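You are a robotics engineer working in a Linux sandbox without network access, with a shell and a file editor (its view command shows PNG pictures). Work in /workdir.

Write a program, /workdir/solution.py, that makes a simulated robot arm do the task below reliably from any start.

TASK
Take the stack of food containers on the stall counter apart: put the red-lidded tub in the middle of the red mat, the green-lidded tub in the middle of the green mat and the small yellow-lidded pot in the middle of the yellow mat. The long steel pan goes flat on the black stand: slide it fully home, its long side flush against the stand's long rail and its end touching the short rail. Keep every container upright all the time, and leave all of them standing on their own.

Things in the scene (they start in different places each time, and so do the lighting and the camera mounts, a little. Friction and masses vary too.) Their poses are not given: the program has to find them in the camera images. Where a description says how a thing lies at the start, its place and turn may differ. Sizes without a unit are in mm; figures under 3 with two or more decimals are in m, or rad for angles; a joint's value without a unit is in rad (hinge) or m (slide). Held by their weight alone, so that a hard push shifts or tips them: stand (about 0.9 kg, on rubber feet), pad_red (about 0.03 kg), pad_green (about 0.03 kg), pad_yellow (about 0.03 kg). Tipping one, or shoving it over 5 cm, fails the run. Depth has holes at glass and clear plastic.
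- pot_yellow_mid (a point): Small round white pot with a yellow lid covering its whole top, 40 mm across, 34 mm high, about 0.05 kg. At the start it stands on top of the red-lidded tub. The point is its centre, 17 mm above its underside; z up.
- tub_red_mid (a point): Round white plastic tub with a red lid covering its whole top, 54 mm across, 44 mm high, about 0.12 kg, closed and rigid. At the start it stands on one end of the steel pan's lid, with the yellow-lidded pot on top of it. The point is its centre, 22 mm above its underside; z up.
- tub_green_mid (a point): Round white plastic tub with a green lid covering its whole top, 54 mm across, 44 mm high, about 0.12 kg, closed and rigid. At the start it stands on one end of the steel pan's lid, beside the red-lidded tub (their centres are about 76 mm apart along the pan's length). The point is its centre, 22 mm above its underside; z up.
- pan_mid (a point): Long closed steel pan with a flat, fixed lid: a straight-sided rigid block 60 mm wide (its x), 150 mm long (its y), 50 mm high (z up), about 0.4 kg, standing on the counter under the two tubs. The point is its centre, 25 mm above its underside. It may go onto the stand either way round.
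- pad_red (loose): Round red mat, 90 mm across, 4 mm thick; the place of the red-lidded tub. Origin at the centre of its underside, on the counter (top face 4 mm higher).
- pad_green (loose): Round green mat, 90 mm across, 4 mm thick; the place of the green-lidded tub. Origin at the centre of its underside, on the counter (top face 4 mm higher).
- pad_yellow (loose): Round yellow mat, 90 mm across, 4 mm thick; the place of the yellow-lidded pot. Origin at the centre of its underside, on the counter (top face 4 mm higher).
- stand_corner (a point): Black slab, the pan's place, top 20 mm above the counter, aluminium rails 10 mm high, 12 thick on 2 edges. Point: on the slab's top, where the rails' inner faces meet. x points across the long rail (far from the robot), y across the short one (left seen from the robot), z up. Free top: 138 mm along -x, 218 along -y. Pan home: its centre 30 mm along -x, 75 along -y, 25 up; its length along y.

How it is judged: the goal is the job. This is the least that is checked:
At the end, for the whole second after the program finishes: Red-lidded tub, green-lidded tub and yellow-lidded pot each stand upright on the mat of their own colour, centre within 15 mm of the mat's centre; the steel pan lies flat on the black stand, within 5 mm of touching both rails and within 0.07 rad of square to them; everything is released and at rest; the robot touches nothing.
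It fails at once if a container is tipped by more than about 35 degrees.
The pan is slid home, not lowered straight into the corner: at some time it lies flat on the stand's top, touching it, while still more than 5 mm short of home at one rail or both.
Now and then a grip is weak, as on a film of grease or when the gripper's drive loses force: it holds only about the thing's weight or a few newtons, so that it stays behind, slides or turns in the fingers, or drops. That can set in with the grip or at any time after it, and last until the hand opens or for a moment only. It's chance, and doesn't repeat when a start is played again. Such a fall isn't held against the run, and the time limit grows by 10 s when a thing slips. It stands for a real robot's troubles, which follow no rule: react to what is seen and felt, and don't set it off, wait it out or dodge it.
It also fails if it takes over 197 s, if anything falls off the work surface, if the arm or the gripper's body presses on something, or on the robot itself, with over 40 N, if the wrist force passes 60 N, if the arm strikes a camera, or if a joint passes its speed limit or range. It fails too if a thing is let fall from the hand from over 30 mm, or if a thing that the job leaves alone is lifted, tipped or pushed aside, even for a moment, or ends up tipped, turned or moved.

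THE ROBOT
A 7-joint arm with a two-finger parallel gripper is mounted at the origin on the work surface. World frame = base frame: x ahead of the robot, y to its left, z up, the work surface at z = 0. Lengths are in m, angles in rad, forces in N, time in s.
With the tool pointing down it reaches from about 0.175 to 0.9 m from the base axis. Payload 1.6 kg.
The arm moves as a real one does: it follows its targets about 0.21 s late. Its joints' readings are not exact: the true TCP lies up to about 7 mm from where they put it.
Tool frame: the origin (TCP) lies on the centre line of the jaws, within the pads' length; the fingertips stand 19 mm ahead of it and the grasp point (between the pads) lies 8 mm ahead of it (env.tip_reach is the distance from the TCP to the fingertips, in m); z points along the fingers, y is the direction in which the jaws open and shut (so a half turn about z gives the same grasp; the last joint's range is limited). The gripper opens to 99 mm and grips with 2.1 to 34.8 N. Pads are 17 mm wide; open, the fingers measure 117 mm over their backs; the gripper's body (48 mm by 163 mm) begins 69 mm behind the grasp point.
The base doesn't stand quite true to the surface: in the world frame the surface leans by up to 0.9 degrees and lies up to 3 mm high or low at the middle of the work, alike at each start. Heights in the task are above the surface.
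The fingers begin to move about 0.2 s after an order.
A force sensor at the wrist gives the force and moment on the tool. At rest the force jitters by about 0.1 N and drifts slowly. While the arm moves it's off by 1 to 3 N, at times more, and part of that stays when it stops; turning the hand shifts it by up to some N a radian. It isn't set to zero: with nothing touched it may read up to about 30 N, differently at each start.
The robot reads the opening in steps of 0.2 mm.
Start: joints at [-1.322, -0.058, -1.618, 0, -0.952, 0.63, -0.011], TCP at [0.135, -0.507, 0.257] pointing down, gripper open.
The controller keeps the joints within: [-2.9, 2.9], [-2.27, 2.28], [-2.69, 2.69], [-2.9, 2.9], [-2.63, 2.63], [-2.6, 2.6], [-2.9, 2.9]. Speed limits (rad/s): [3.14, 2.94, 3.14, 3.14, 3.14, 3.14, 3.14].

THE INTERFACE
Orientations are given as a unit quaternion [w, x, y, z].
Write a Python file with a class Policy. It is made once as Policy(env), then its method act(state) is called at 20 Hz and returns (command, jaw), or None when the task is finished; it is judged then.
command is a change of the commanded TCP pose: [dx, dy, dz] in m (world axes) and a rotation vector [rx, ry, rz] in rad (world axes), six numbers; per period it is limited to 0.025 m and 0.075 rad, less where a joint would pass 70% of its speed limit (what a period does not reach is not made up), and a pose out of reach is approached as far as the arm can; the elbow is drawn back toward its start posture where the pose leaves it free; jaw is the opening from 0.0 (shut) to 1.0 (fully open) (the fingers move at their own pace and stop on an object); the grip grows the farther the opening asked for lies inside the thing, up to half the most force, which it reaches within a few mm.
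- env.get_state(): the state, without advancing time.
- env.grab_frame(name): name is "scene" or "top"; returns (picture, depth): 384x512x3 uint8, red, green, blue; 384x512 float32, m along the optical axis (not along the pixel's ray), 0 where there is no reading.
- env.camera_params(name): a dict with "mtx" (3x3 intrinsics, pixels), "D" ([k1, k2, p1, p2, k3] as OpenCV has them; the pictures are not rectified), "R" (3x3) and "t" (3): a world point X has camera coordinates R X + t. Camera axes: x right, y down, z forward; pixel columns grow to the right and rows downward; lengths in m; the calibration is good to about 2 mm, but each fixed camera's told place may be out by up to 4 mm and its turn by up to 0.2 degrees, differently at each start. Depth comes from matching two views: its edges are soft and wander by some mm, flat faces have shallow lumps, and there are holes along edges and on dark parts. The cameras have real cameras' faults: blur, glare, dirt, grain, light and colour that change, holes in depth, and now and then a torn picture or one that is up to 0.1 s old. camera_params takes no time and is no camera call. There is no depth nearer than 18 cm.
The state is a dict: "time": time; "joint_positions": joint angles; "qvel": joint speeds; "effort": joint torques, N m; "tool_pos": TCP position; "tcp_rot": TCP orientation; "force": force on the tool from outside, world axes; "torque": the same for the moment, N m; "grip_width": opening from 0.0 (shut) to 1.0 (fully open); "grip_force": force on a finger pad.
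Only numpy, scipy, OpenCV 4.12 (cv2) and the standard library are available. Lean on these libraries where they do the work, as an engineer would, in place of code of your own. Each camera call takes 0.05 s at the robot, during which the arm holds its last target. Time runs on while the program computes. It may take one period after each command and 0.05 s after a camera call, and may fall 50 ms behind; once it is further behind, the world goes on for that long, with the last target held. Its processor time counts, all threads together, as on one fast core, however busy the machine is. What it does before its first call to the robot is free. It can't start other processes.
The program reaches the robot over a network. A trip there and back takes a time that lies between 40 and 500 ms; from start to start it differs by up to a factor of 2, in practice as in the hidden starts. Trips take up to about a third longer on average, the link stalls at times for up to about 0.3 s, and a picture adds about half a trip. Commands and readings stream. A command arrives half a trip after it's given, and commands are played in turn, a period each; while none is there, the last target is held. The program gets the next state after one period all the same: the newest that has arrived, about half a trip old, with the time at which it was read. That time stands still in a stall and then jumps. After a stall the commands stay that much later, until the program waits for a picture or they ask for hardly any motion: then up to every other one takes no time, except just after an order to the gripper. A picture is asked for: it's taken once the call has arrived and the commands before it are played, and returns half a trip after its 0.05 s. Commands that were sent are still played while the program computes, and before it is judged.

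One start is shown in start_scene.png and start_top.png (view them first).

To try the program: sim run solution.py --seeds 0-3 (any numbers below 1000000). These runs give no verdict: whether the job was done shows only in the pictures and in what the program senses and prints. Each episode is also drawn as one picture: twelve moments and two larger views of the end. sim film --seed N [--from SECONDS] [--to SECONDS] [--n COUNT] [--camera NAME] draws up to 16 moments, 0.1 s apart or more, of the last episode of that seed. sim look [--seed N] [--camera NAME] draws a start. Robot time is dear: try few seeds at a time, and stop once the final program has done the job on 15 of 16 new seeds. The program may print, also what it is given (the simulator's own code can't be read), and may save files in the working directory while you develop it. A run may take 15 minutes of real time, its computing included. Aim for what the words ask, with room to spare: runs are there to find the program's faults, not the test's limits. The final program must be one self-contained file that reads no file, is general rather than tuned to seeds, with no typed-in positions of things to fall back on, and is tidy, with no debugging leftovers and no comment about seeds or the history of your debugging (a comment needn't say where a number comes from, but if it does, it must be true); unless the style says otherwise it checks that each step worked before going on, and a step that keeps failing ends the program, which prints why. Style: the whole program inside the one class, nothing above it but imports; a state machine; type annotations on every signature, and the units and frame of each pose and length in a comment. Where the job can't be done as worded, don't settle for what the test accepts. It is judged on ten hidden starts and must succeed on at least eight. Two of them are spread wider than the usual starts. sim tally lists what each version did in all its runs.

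View /workdir/start_scene.png

View /workdir/start_top.png

```bash
cd /workdir; ls -la; sim --help; sim run --help; sim film --help; sim look --help; nproc; python3 -c "import cv2, scipy, numpy; print(cv2.__version__, scipy.__version__, numpy.__version__)"; python3 -c "import matplotlib"
```

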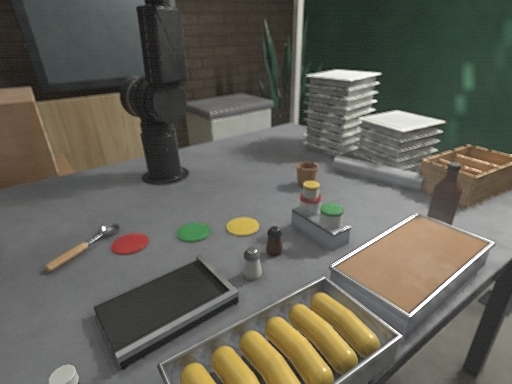

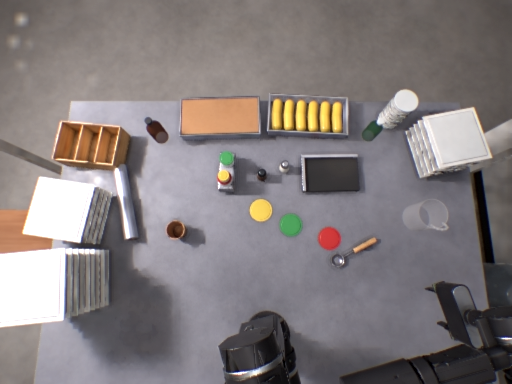

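```text
total 516
drwxr-xr-x  3 agent agent   4096 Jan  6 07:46 .
drwxr-xr-x 23 root  root    4096 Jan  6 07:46 ..
drwxr-xr-x  2 agent agent   4096 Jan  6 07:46 pics
-rw-r--r--  1 agent agent 291030 Jan  1  1970 start_scene.png
-rw-r--r--  1 agent agent 217281 Jan  1  1970 start_top.png
usage: sim [-h] {run,look,film,tally} ...

positional arguments:
  {run,look,film,tally}

options:
  -h, --help            show this help message and exit
usage: sim run [-h] [--seeds SEEDS] [--film] program

positional arguments:
  program

options:
  -h, --help     show this help message and exit
  --seeds SEEDS
  --film
usage: sim film [-h] [--seed SEED] [--from START] [--to STOP] [--n N]
                [--camera CAMERA]

options:
  -h, --help       show this help message and exit
  --seed SEED
  --from START
  --to STOP
  --n N
  --camera CAMERA
usage: sim look [-h] [--seed SEED] [--camera CAMERA]

options:
  -h, --help       show this help message and exit
  --seed SEED
  --camera CAMERA
4
4.12.0 1.16.1 2.3.5
Traceback (most recent call last):
  File "<string>", line 1, in <module>
    import matplotlib
ModuleNotFoundError: No module named 'matplotlib'
```

```bash
cd /workdir; mkdir -p data; cat > grab.py <<'E'
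import numpy as np, pickle, time, os
class Policy:
    def __init__(s, env):
        s.env=env
    def act(s, st):
        e=s.env
        d={'st':st}
        print(st, e.tip_reach, [a for a in dir(e) if a[0]!='_'])
        for n in ('top','scene'):
            d[n+'_p']=e.camera_params(n)
            d[n]=[e.grab_frame(n) for i in range(5)]
            print(d[n+'_p'], e.get_state()['time'])
        k=len(os.listdir('data'))
        pickle.dump(d,open('data/%d_%d.pkl'%(k,os.getpid()),'wb'))
        return None
E
sim run grab.py --seeds 0; ls data pics
```

```text
seed 0: ran (7.31 s)
  peaks (forces smoothed over 0.04 s; joint_speed as a share of its limit): {'wrist_N': 0.02, 'joint_speed': 0.0}
  printed:
    {'time': 0.0, 'joint_positions': array([-1.32231129e+00, -5.72246855e-02, -1.61847469e+00,  5.86362250e-05,
           -9.51949952e-01,  6.29785403e-01, -1.12860362e-02]), 'qvel': array([-0.00390758, -0.00163719, -0.00290675, -0.00077231,  0.00179252,
            0.00684512,  0.0004079 ]), 'effort': array([ 1.57771059e-01, -1.93821499e+01,  2.11012071e+01, -5.10159488e-01,
            1.47403883e+00,  7.66491034e-03,  5.35144885e-02]), 'tool_pos': array([ 0.13478972, -0.50699043,  0.25684666]), 'tcp_rot': array([-5.29067780e-04,  6.09565316e-01,  7.92735542e-01,  4.53713972e-04]), 'force': array([ 2.97384845,  5.67739587, -9.50719197]), 'torque': array([ 0.19279427, -0.19329855, -0.05688041]), 'grip_force': 0.0, 'grip_width': 1.0007062146892656} 0.019 ['IKError', 'camera_params', 'get_state', 'grab_frame', 'tip_reach']
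    {'mtx': array([[312.232,   0.   , 260.212],
           [  0.   , 311.792, 192.116],
           [  0.   ,   0.   ,   1.   ]]), 'D': array([-0.05142,  0.05872, -0.00047,  0.00085, -0.01933]), 'R': array([[ 0.02382472, -0.99960933,  0.01461438],
           [-0.97876513, -0.02630004, -0.20329076],
           [ 0.20359569, -0.0094607 , -0.97900934]]), 't': array([0.01809028, 0.52330596, 1.14218025])} 2.7583
    {'mtx': array([[330.72,   0.  , 251.74],
           [  0.  , 330.72, 197.9 ],
           [  0.  ,   0.  ,   1.  ]]), 'D': array([0.05, 0.  , 0.  , 0.  , 0.  ]), 'R': array([[ 0.57995506,  0.8146176 , -0.00709198],
           [ 0.39749723, -0.29056979, -0.87038218],
           [-0.71108936,  0.50196351, -0.49232566]]), 't': array([-0.31647951, -0.11976888,  1.25375645])} 5.825
1 run
data:
0_868.pkl

pics:
```

```bash
cd /workdir; sed -i '/print(/d' grab.py; sed -i "s/for i in range(5)/for i in range(4)/" grab.py; sed -i "s|        return None|        print(k, os.getpid(), e.get_state()['time']); return None|" grab.py; sim run grab.py --seeds 1-11 | grep -v peaks; ls data pics
```

```text
seed 1: ran (4.22 s)
  printed:
    3 1407 2.8167
seed 2: ran (4.94 s)
  printed:
    1 1410 3.5167
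seed 3: ran (4.58 s)
  printed:
    2 1409 3.125
seed 4: ran (6.51 s)
  printed:
    4 1412 4.9917
seed 5: ran (5.33 s)
  printed:
    7 3107 3.8917
seed 6: ran (5.23 s)
  printed:
    5 3110 3.7667
seed 7: ran (4.94 s)
  printed:
    6 3112 3.5083
seed 8: ran (4.8 s)
  printed:
    8 3116 3.3917
seed 9: ran (4.52 s)
  printed:
    9 4755 3.1083
seed 10: ran (5.03 s)
  printed:
    11 4758 3.5833
seed 11: ran (4.35 s)
  printed:
    10 4761 2.9
11 run
data:
0_868.pkl
10_4761.pkl
11_4758.pkl
1_1410.pkl
2_1409.pkl
3_1407.pkl
4_1412.pkl
5_3110.pkl
6_3112.pkl
7_3107.pkl
8_3116.pkl
9_4755.pkl

pics:
```

```bash
cd /workdir/data; mv 0_868.pkl s0.pkl; mv 3_1407.pkl s1.pkl; mv 1_1410.pkl s2.pkl; mv 2_1409.pkl s3.pkl; mv 4_1412.pkl s4.pkl; mv 7_3107.pkl s5.pkl; mv 5_3110.pkl s6.pkl; mv 6_3112.pkl s7.pkl; mv 8_3116.pkl s8.pkl; mv 9_4755.pkl s9.pkl; mv 11_4758.pkl s10.pkl; mv 10_4761.pkl s11.pkl; cd ..; cat > v.py <<'E'
import pickle,cv2,numpy as np
for n in ('top','scene'):
    ims=[]
    for s in range(12):
        d=pickle.load(open(f'data/s{s}.pkl','rb'))
        p=d[n+'_p']; print(n,s,(-p['R'].T@p['t']).round(3))
        im=d[n][0][0][...,::-1].copy(); cv2.putText(im,str(s),(5,20),0,.7,(0,0,255),2); ims.append(im)
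    cv2.imwrite(f'pics/{n}.png',np.vstack([np.hstack(ims[i:i+4]) for i in (0,4,8)]))
E
python3 v.py
```

View /workdir/pics/top.png

View /workdir/pics/scene.png

```text
top 0 [0.279 0.043 1.224]
top 1 [0.281 0.062 1.208]
top 2 [0.277 0.035 1.207]
top 3 [0.306 0.031 1.24 ]
top 4 [0.297 0.034 1.232]
top 5 [0.284 0.042 1.24 ]
top 6 [0.276 0.046 1.205]
top 7 [0.266 0.043 1.216]
top 8 [0.28  0.058 1.24 ]
top 9 [0.293 0.036 1.224]
top 10 [0.276 0.037 1.228]
top 11 [0.293 0.044 1.241]
scene 0 [ 1.123 -0.406  0.511]
scene 1 [ 1.106 -0.386  0.513]
scene 2 [ 1.096 -0.382  0.507]
scene 3 [ 1.112 -0.382  0.508]
scene 4 [ 1.136 -0.391  0.5  ]
scene 5 [ 1.134 -0.386  0.508]
scene 6 [ 1.124 -0.38   0.516]
scene 7 [ 1.098 -0.402  0.487]
scene 8 [ 1.121 -0.369  0.506]
scene 9 [ 1.095 -0.387  0.515]
scene 10 [ 1.133 -0.395  0.489]
scene 11 [ 1.105 -0.392  0.52 ]
```

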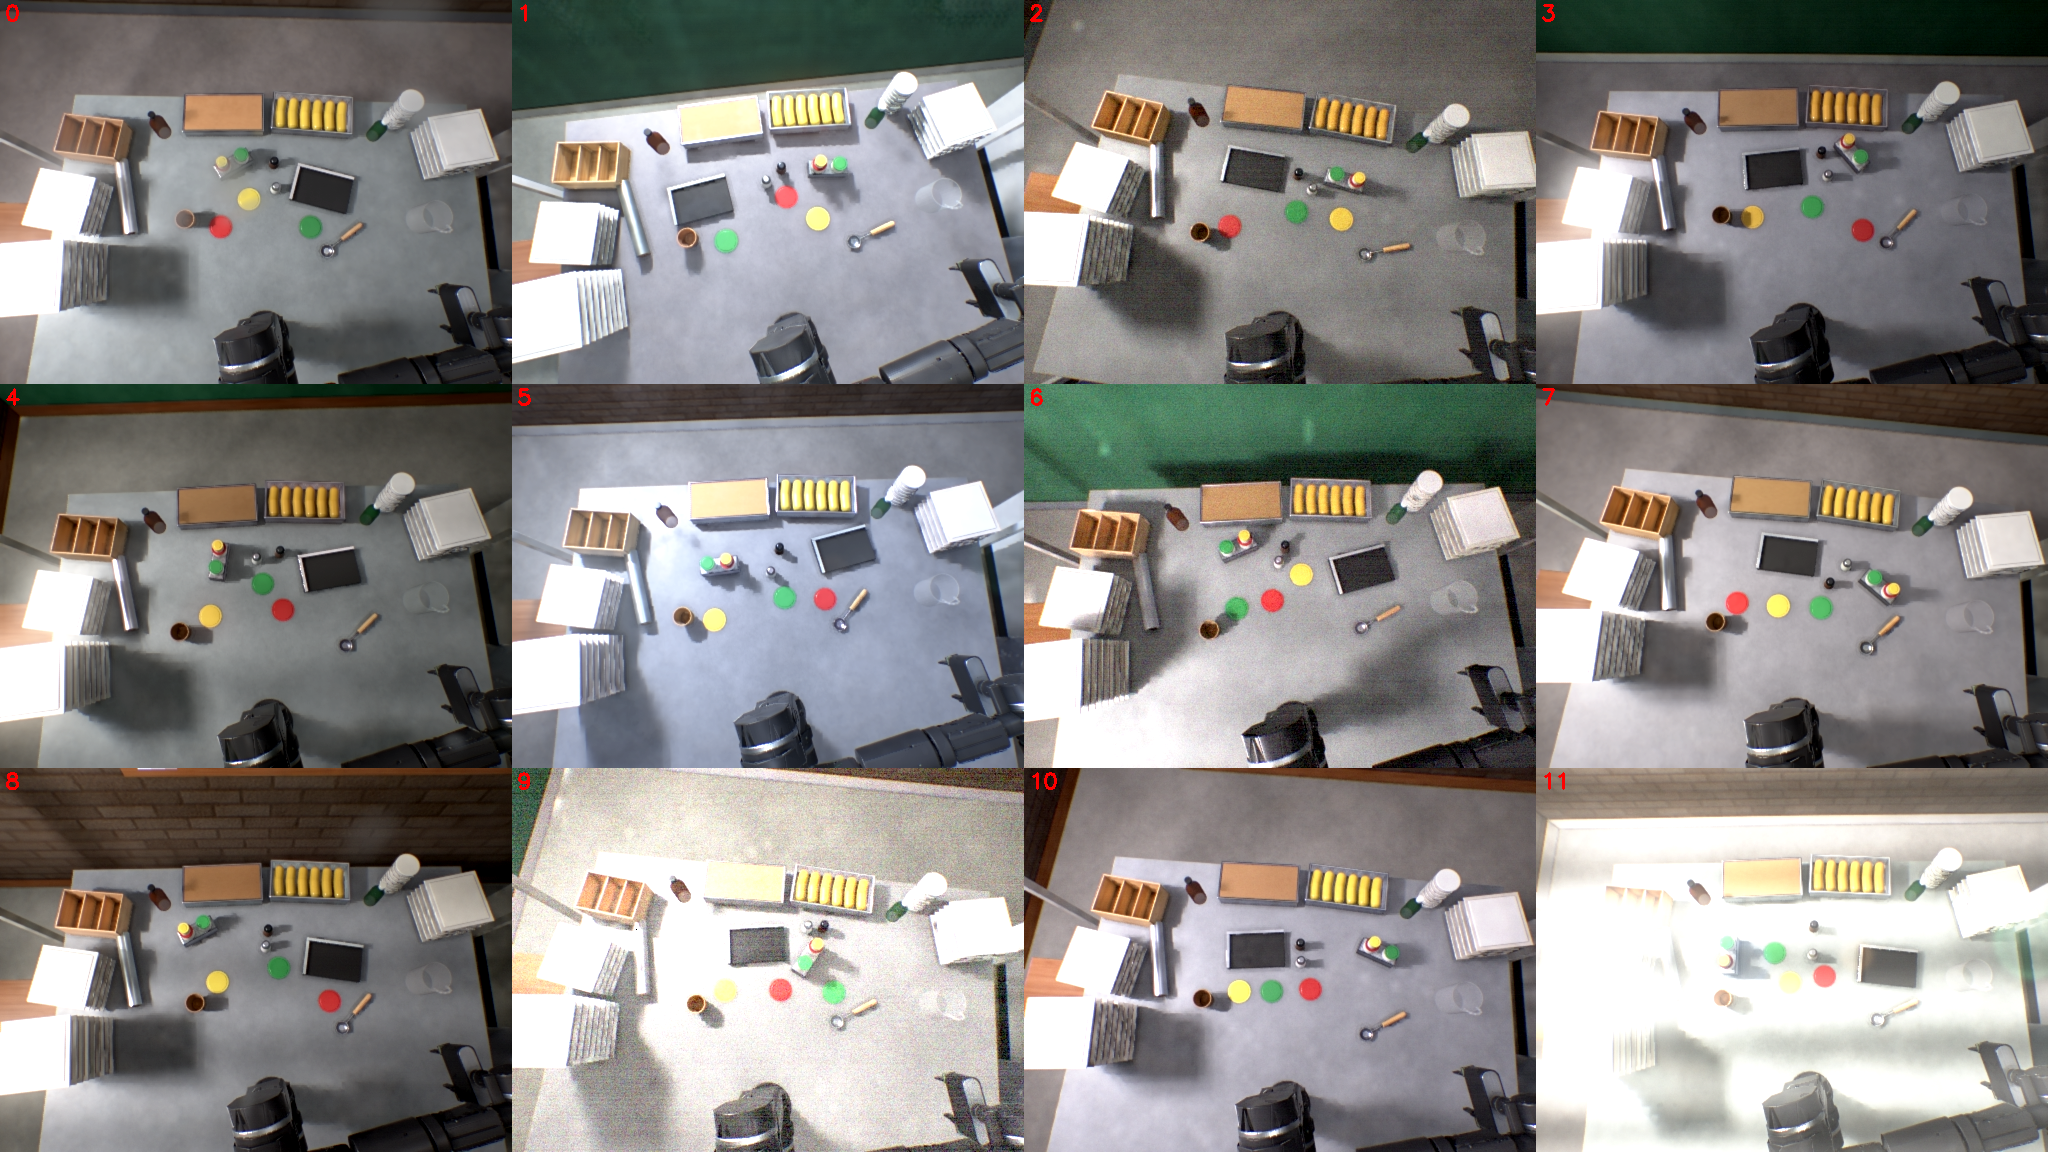

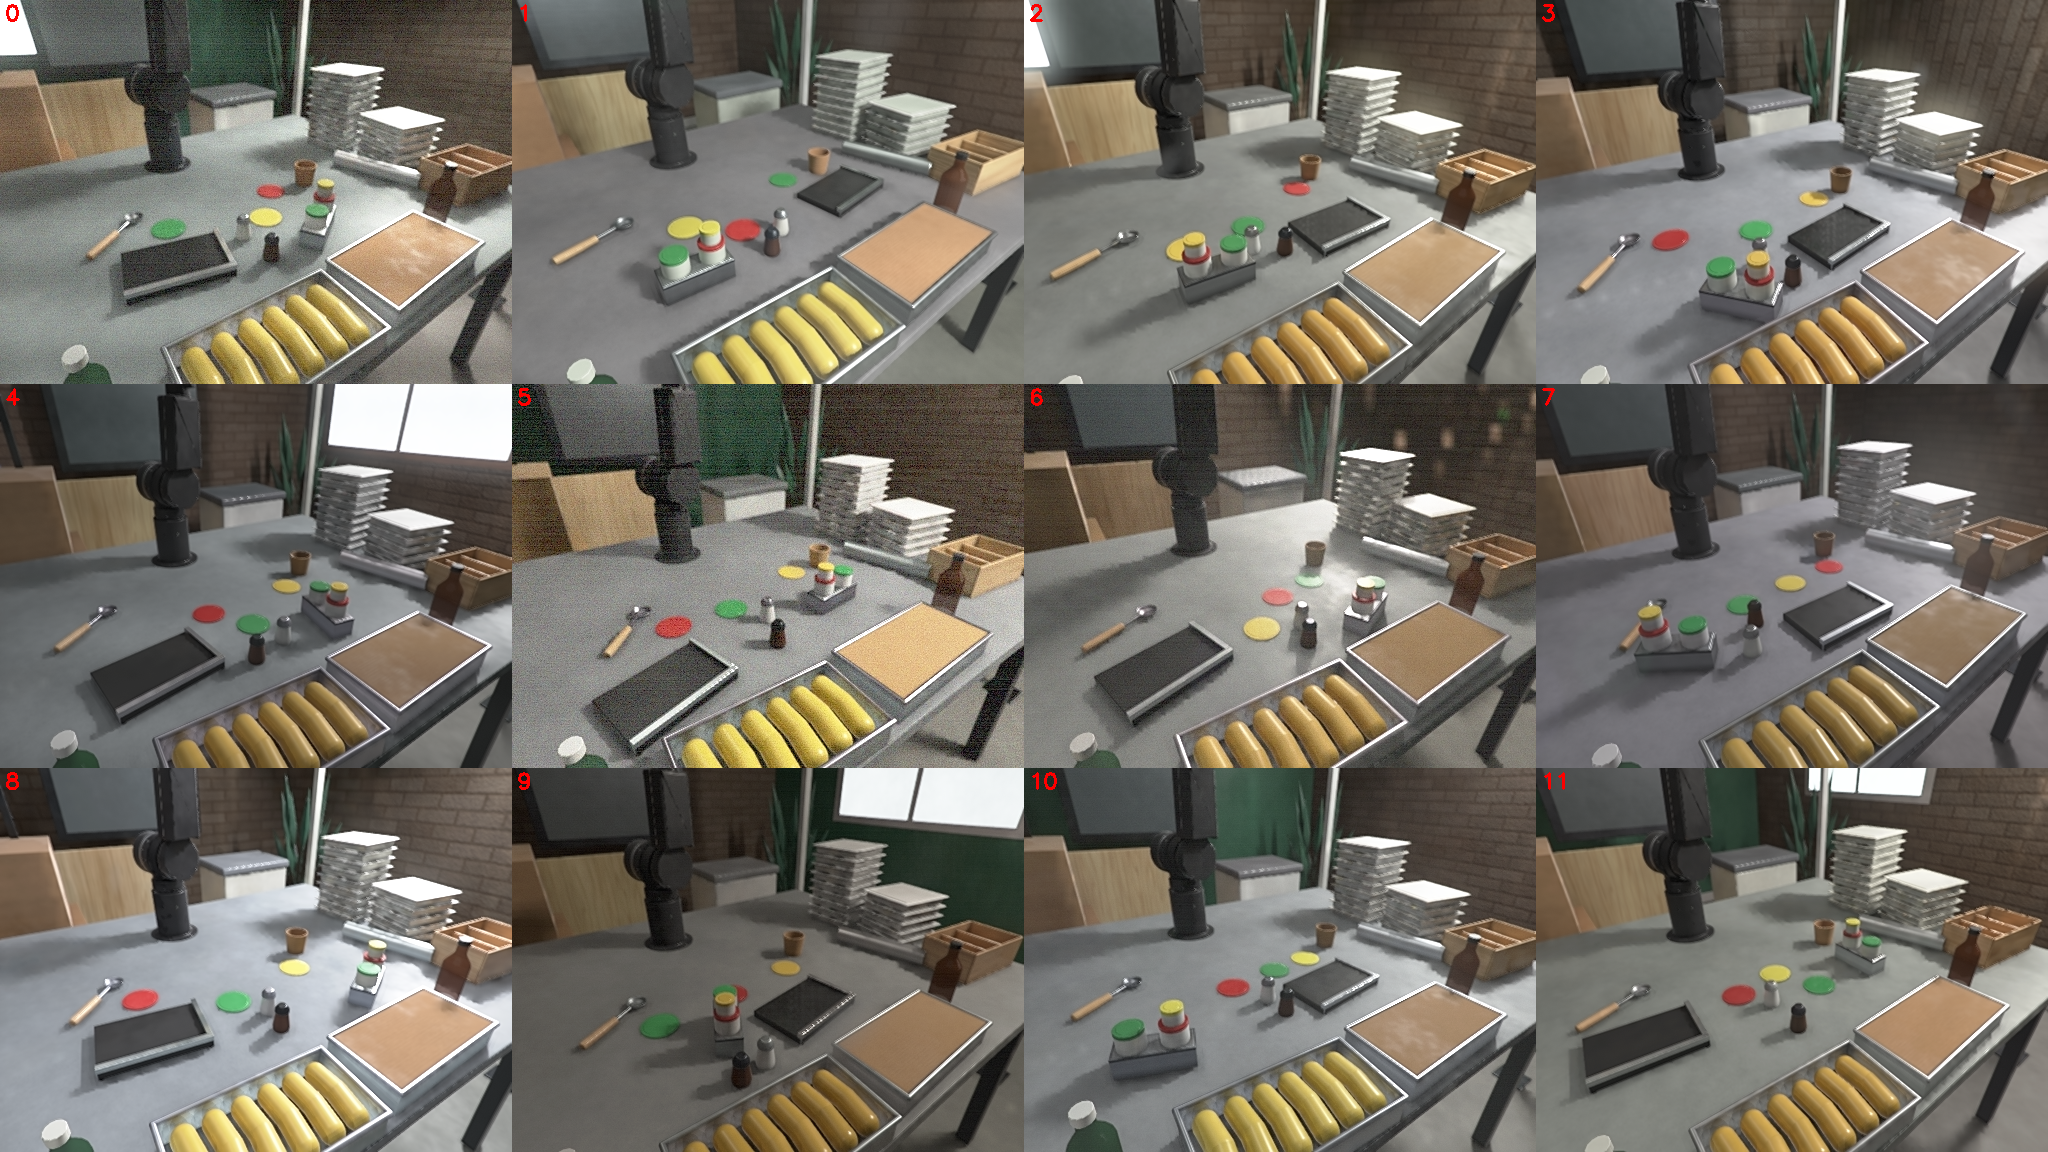

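```bash
cd /workdir; cat > lib.py <<'E'
import pickle,cv2,numpy as np
def load(s): return pickle.load(open(f'data/s{s}.pkl','rb'))
def rays(p):
    u,v=np.meshgrid(np.arange(512.),np.arange(384.))
    n=cv2.undistortPoints(np.dstack([u,v]).reshape(-1,1,2),p['mtx'],p['D']).reshape(384,512,2)
    return np.dstack([n,np.ones((384,512))])@p['R'], -p['R'].T@p['t']
def cloud(p,dep):
    r,c=rays(p); return c+r*dep[...,None]
def plane(X,ok):
    m=ok&(X[...,0]>.15)&(X[...,0]<.7)&(abs(X[...,1])<.45)&(abs(X[...,2])<.03)
    P=X[m]; A=np.c_[P[:,:2]-[.45,0],np.ones(len(P))]; k=np.ones(len(P),bool)
    for t in (.015,.008,.005,.004):
        c=np.linalg.lstsq(A[k],P[k,2],rcond=None)[0]; r=P[:,2]-A@c; k=abs(r)<t
    return c,r[k].std()
E
cat > v.py <<'E'
from lib import *
for n in ('top','scene'):
  out=[]
  for s in range(12):
    d=load(s); p=d[n+'_p']
    D=np.array([f[1] for f in d[n]]); cnt=(D>0).sum(0); dep=D.sum(0)/np.maximum(cnt,1)
    X=cloud(p,dep); c,sd=plane(X,cnt>0); c1,sd1=plane(cloud(p,D[0]),D[0]>0)
    print(n,s,c.round(4),round(sd,4),round(sd1,4), [round(f[0].mean()) for f in d[n]])
    h=X[...,2]-(c[0]*(X[...,0]-.45)+c[1]*X[...,1]+c[2])
    hv=cv2.applyColorMap(np.clip((h+.01)/.14*255,0,255).astype(np.uint8),cv2.COLORMAP_TURBO); hv[cnt==0]=0
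    im=np.mean([f[0] for f in d[n]],0).astype(np.uint8)[...,::-1]
    sl=np.s_[110:270,150:390] if n=='top' else np.s_[150:350,80:400]
    k=4 if n=='top' else 3
    if s in (0,1,9,11): out.append(np.hstack([cv2.resize(a[sl],None,fx=k,fy=k,interpolation=cv2.INTER_NEAREST) for a in (im,hv)]))
  cv2.imwrite(f'pics/{n}.png',np.vstack(out[:2]));cv2.imwrite(f'pics/{n}2.png',np.vstack(out[2:]))
E
python3 v.py
```

View /workdir/pics/top.png

View /workdir/pics/top2.png

View /workdir/pics/scene.png

```text
top 0 [-0.0084 -0.0119  0.0001] 0.0019 0.0021 [117, 124, 124, 121, 124]
top 1 [-0.0045 -0.007   0.0005] 0.0019 0.0021 [145, 144, 145, 145]
top 2 [-0.0056 -0.0102  0.0071] 0.0019 0.0021 [122, 132, 121, 122]
top 3 [-0.0069 -0.0143 -0.0017] 0.0019 0.0022 [95, 97, 93, 96]
top 4 [-0.0051 -0.0105  0.0011] 0.0019 0.0022 [99, 101, 103, 102]
top 5 [-0.0052 -0.0108 -0.0006] 0.0019 0.0022 [151, 154, 147, 154]
top 6 [-0.0026 -0.0125 -0.0013] 0.0019 0.0021 [129, 126, 131, 129]
top 7 [-0.003  -0.0112 -0.0017] 0.0019 0.0021 [133, 128, 126, 126]
top 8 [-0.0065 -0.0129  0.006 ] 0.0019 0.0022 [95, 93, 97, 97]
top 9 [-0.0043 -0.0114  0.0068] 0.0019 0.0021 [201, 201, 201, 201]
top 10 [-0.0089 -0.0079  0.0016] 0.0019 0.0022 [140, 140, 142, 143]
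top 11 [-0.0067 -0.0114  0.0088] 0.0019 0.0021 [208, 211, 212, 211]
scene 0 [-0.0069 -0.0081  0.0067] 0.0016 0.0018 [117, 117, 117, 125, 117]
scene 1 [-0.0053 -0.0096 -0.0023] 0.0015 0.0018 [114, 108, 116, 114]
scene 2 [-0.008  -0.0085  0.0051] 0.0015 0.0017 [114, 114, 114, 114]
scene 3 [-0.0065 -0.0115  0.0037] 0.0015 0.0018 [112, 111, 113, 115]
scene 4 [-0.0098 -0.0112  0.0069] 0.0016 0.0017 [101, 101, 99, 101]
scene 5 [-0.0064 -0.0129  0.0051] 0.0016 0.0018 [115, 107, 107, 106]
scene 6 [-0.0058 -0.01    0.0082] 0.0016 0.0018 [106, 103, 106, 106]
scene 7 [-0.0083 -0.01    0.0073] 0.0015 0.0017 [96, 96, 94, 96]
scene 8 [-0.0038 -0.0141  0.0016] 0.0015 0.0017 [132, 134, 132, 132]
scene 9 [-0.0058 -0.0081  0.0048] 0.0015 0.0017 [85, 83, 80, 83]
scene 10 [-0.0052 -0.0083  0.0012] 0.0015 0.0018 [106, 106, 106, 107]
scene 11 [-0.0087 -0.0117  0.0007] 0.0016 0.0018 [105, 101, 105, 105]
```

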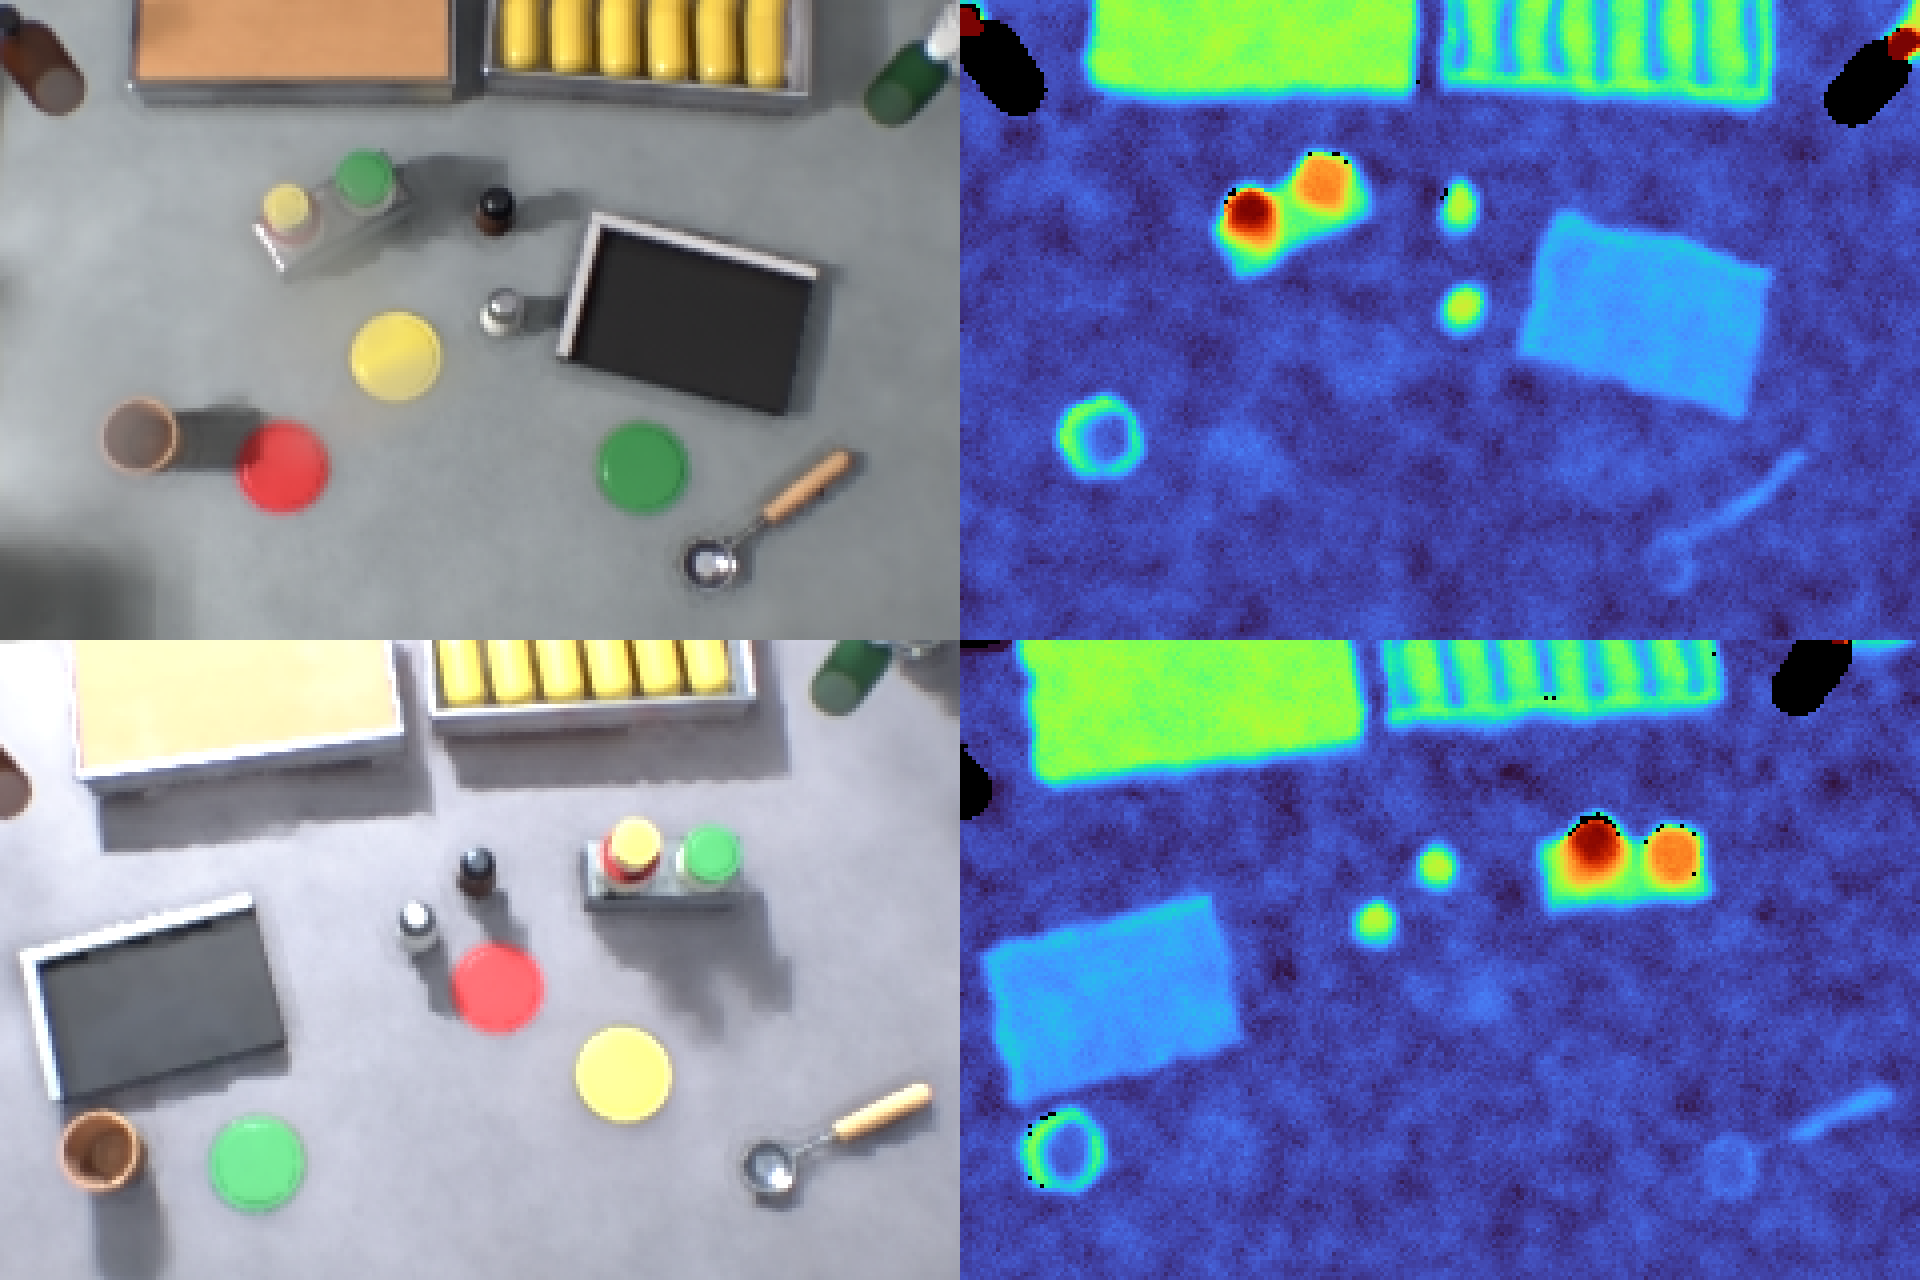

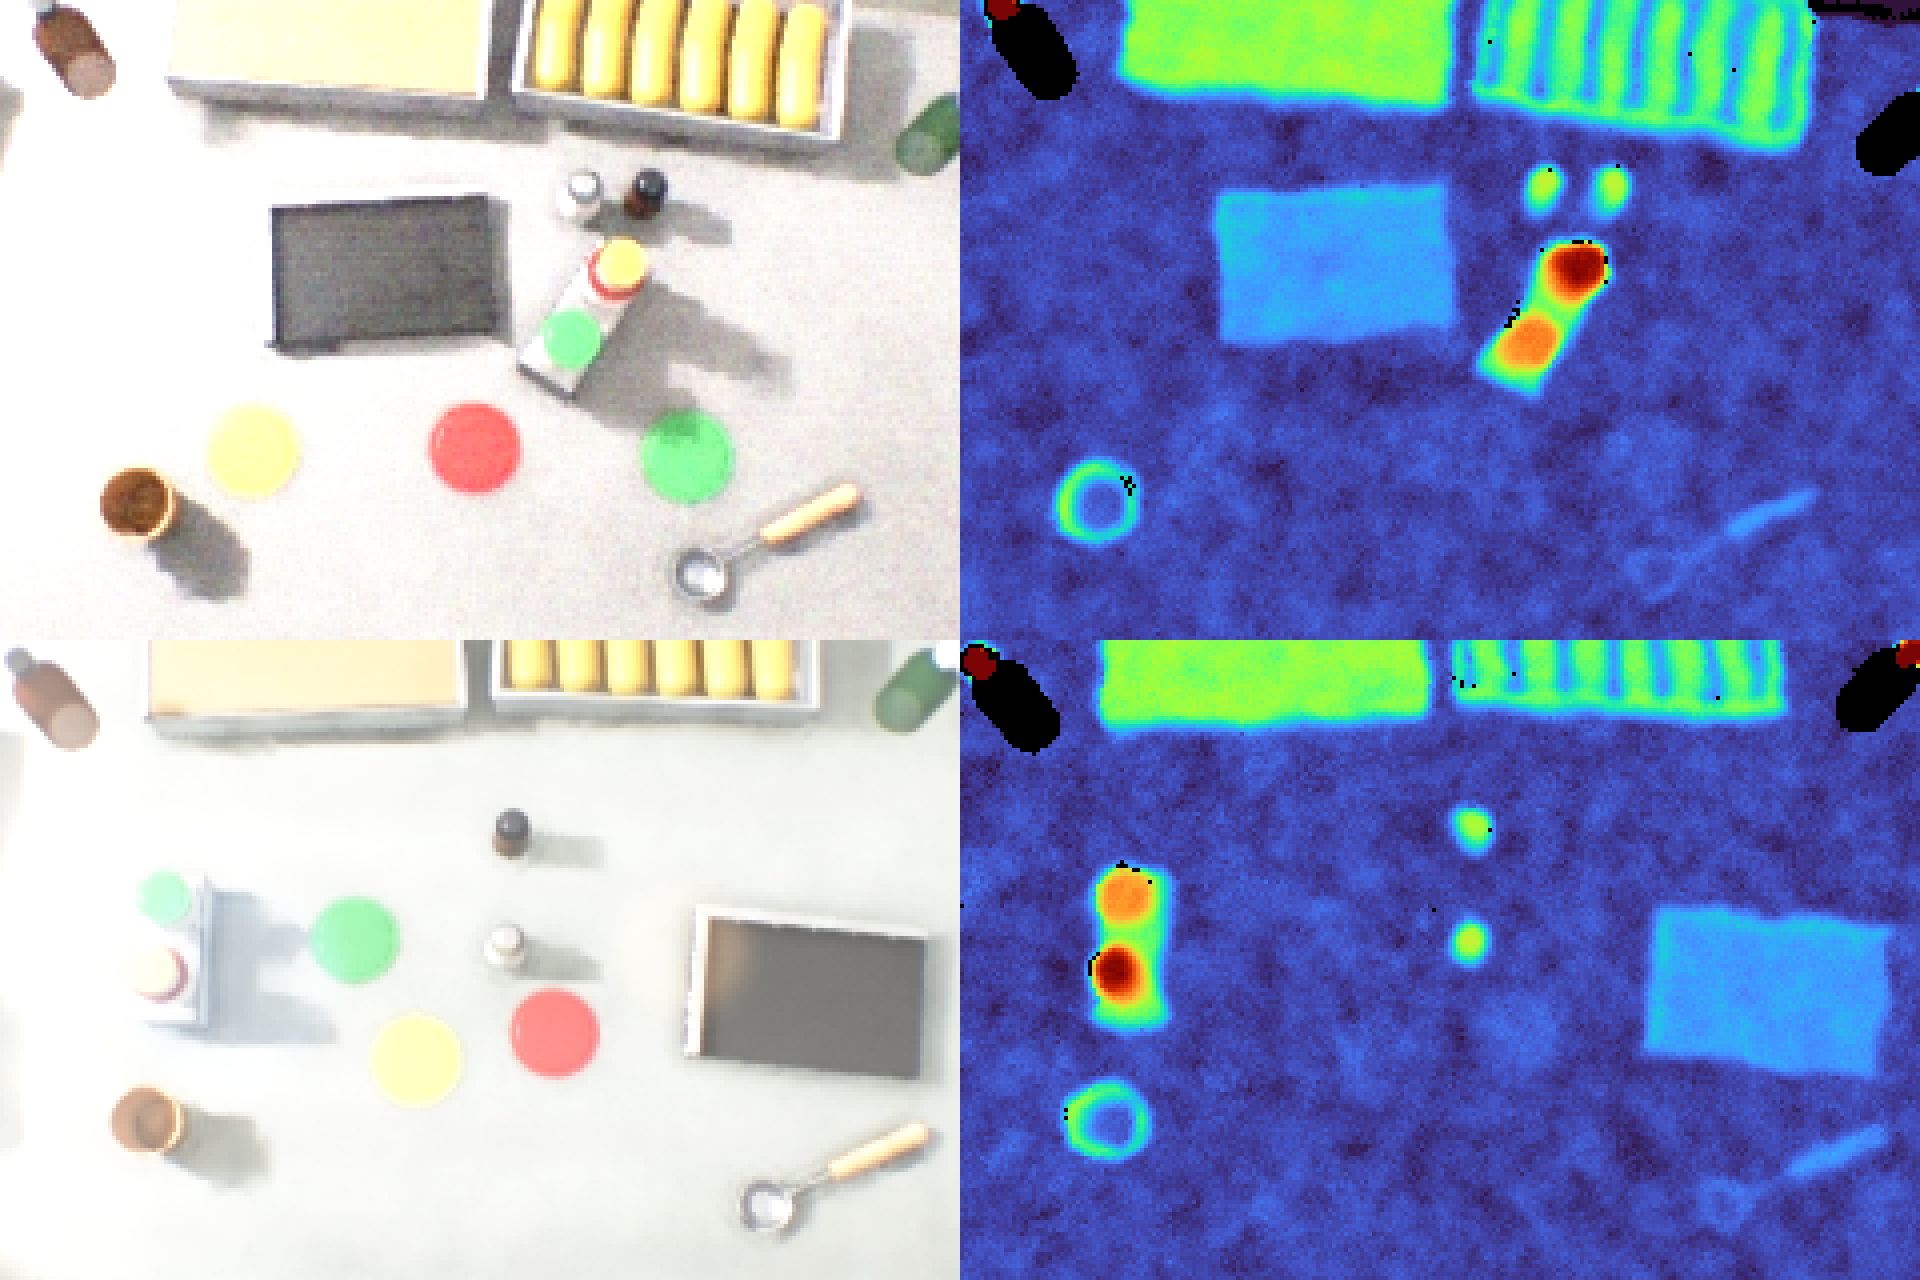

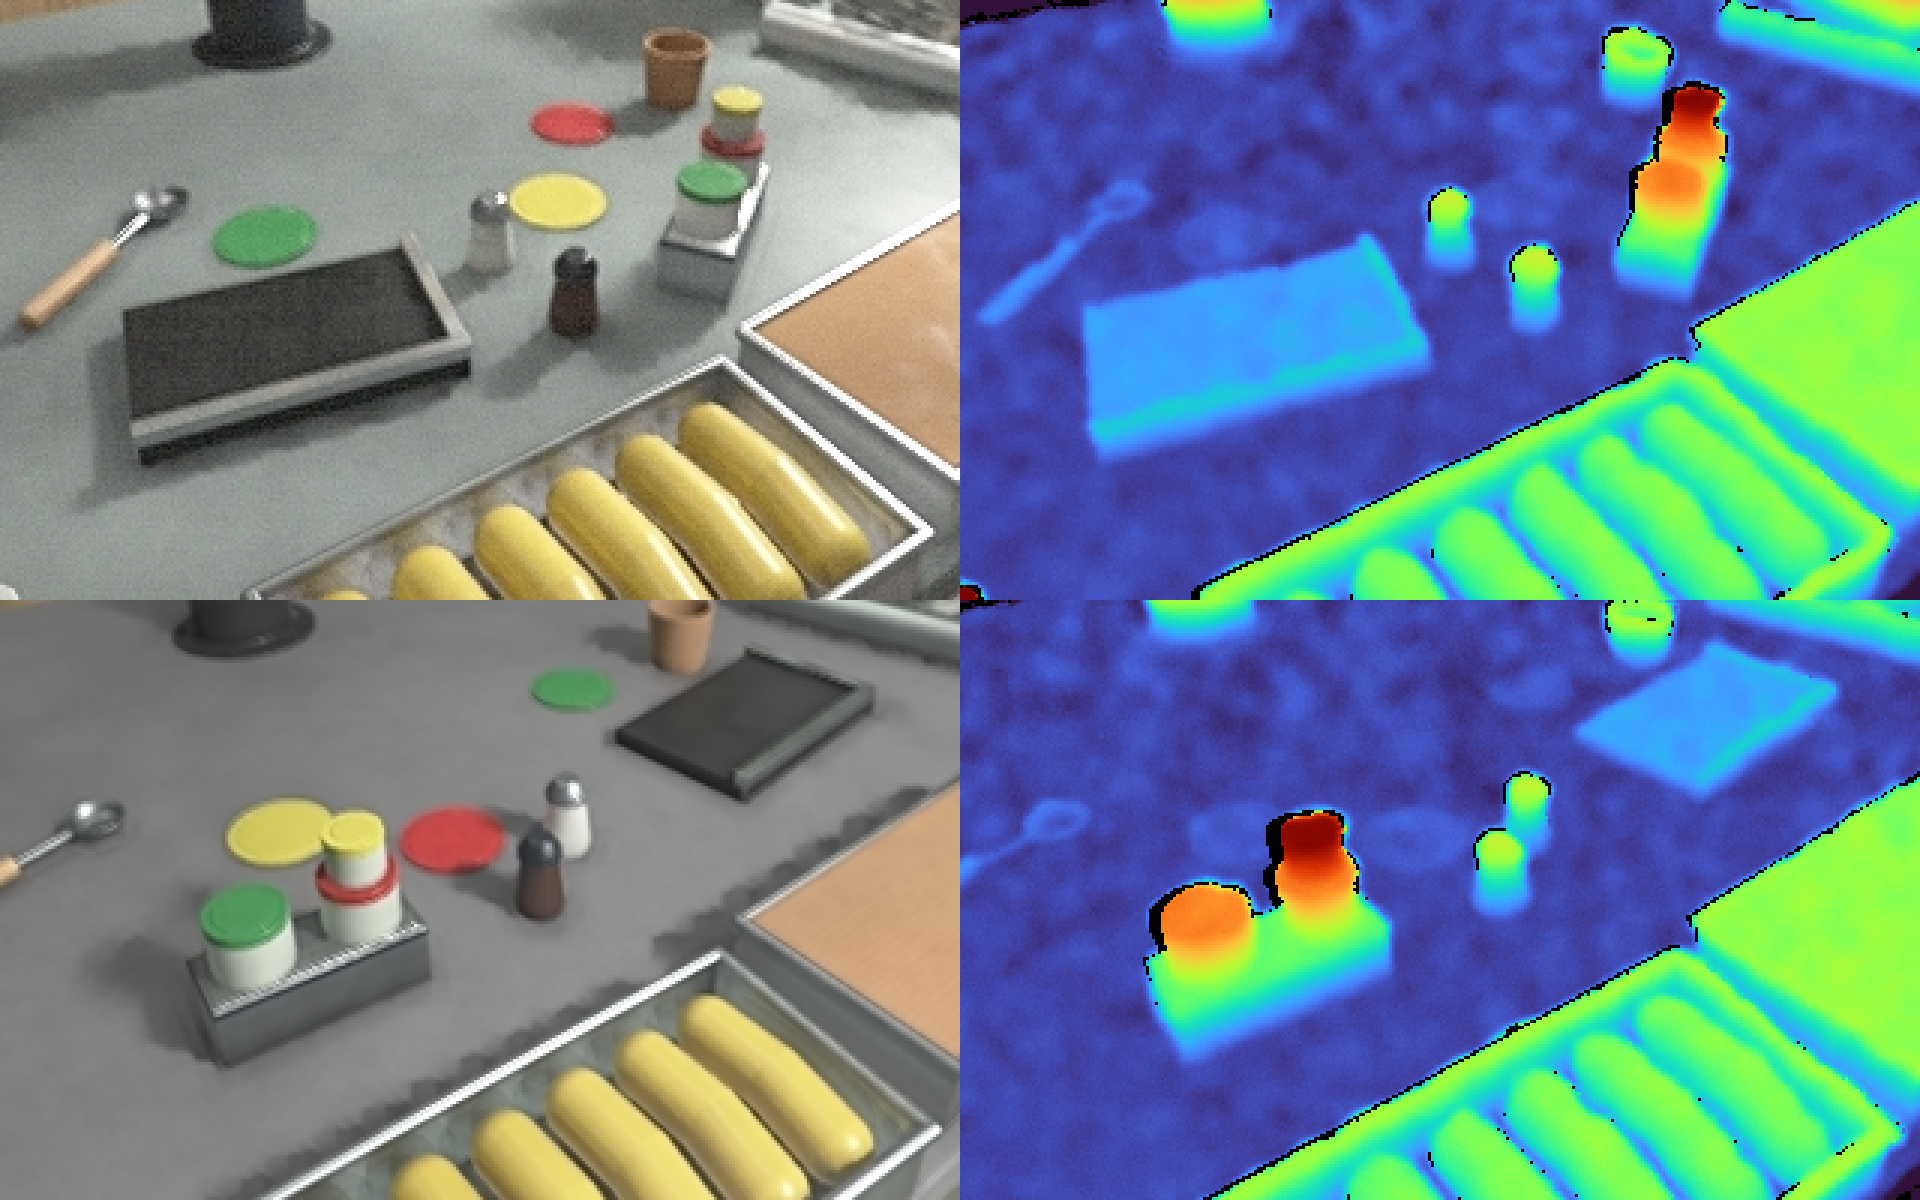

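```bash
cd /workdir; cat > exp1.py <<'E'
import numpy as np, pickle
from scipy.spatial.transform import Rotation as R
class Policy:
    def __init__(s, env):
        s.env=env; s.g=None; s.log=[]; s.jaw=1.; s.pics=[]; s.tag=''
    def act(s, st):
        s.st=st
        if s.g is None:
            s.p=st['tool_pos'].copy(); s.r=R.from_quat(st['tcp_rot'],scalar_first=True); s.g=s.run()
        c=next(s.g,None)
        s.log.append((s.tag,st,s.p.copy(),s.r.as_quat(),s.jaw))
        if c is None:
            pickle.dump((s.log,s.pics,{n:s.env.camera_params(n) for n in('top','scene')}),open('data/exp1.pkl','wb')); return None
        return c,s.jaw
    def step(s,p,r):
        c=np.r_[p-s.p,(r*s.r.inv()).as_rotvec()]; s.p=np.array(p); s.r=r; return c
    def move(s,p,yaw,v=.25):
        p=np.array(p,float); r=R.from_euler('z',yaw)*R.from_euler('x',np.pi); p0,r0=s.p.copy(),s.r
        w=(r*r0.inv()).as_rotvec(); n=int(max(np.linalg.norm(p-p0)/v,np.linalg.norm(w)/.8,.4)*20*1.5)
        for i in range(1,n+1):
            u=i/n;u=u*u*(3-2*u); yield s.step(p0+u*(p-p0),R.from_rotvec(w*u)*r0)
    def wait(s,t):
        for i in range(int(t*20)): yield np.zeros(6)
    def pic(s): s.pics.append((s.st,s.env.grab_frame('top'),s.env.grab_frame('scene')))
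    def run(s):
        s.tag='m1'; yield from s.move([.22,-.33,.26],2.2); yield from s.wait(1); s.pic()
        s.tag='m2'; yield from s.move([.55,-.2,.2],np.pi-.5); yield from s.wait(1); s.pic()
        s.tag='m3'; yield from s.move([.55,-.2,.2],np.pi/2-.5); yield from s.wait(1); s.pic()
        s.tag='close'; s.jaw=0; yield from s.wait(2); s.pic()
        s.tag='m4'; yield from s.move([.33,0,.2],np.pi); yield from s.move([.33,0,.04],np.pi); yield from s.wait(1); s.pic()
        s.tag='touch'; f0=s.st['force'][2]
        for i in range(100):
            if s.st['force'][2]-f0>4: break
            yield s.step(s.p-[0,0,.0004],s.r)
        yield from s.wait(1.2)
        s.tag='up'; yield from s.move([.33,0,.2],np.pi); s.jaw=1; yield from s.wait(1.5)
E
sim run exp1.py --seeds 0; cat > v.py <<'E'
from lib import *
from scipy.spatial.transform import Rotation as R
np.set_printoptions(precision=2,suppress=True,linewidth=200)
log,pics,P=pickle.load(open('data/exp1.pkl','rb'))
for i,(tag,st,p,q,j) in enumerate(log):
    if i%4==0 or tag in('touch',) and i%2==0:
        print(i,tag,round(st['time'],2),(p*1e3),(st['tool_pos']-p)*1e3,(R.from_quat(st['tcp_rot'],scalar_first=True)*R.from_quat(q).inv()).as_rotvec()*100,st['force'],st['torque'],round(st['grip_width'],3),round(st['grip_force'],1))
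for st,_,_ in pics: print(st['joint_positions'])
cv2.imwrite('pics/a.png',np.vstack([np.hstack([x[k][0][...,::-1] for x in pics[:2]+pics[2:3]+pics[4:]]) for k in(1,2)]))
E
python3 v.py; ls pics
```

View /workdir/pics/a.png

```text
seed 0: stopped at 26.58 s: the force at the wrist passed 60 N (26.58 s)
  peaks (forces smoothed over 0.04 s; joint_speed as a share of its limit): {'wrist_N': 60.48, 'joint_speed': 0.26}
seed 0 drawn, picture: /workdir/pics/film_13_0.png
1 run
film_13_0.png
scene.png
scene2.png
top.png
top2.png
Traceback (most recent call last):
  File "/workdir/v.py", line 4, in <module>
    log,pics,P=pickle.load(open('data/exp1.pkl','rb'))
                           ~~~~^^^^^^^^^^^^^^^^^^^^^^
FileNotFoundError: [Errno 2] No such file or directory: 'data/exp1.pkl'
```

```text
The path /workdir/pics/a.png does not exist. Please provide a valid path.
```

View /workdir/pics/film_13_0.png

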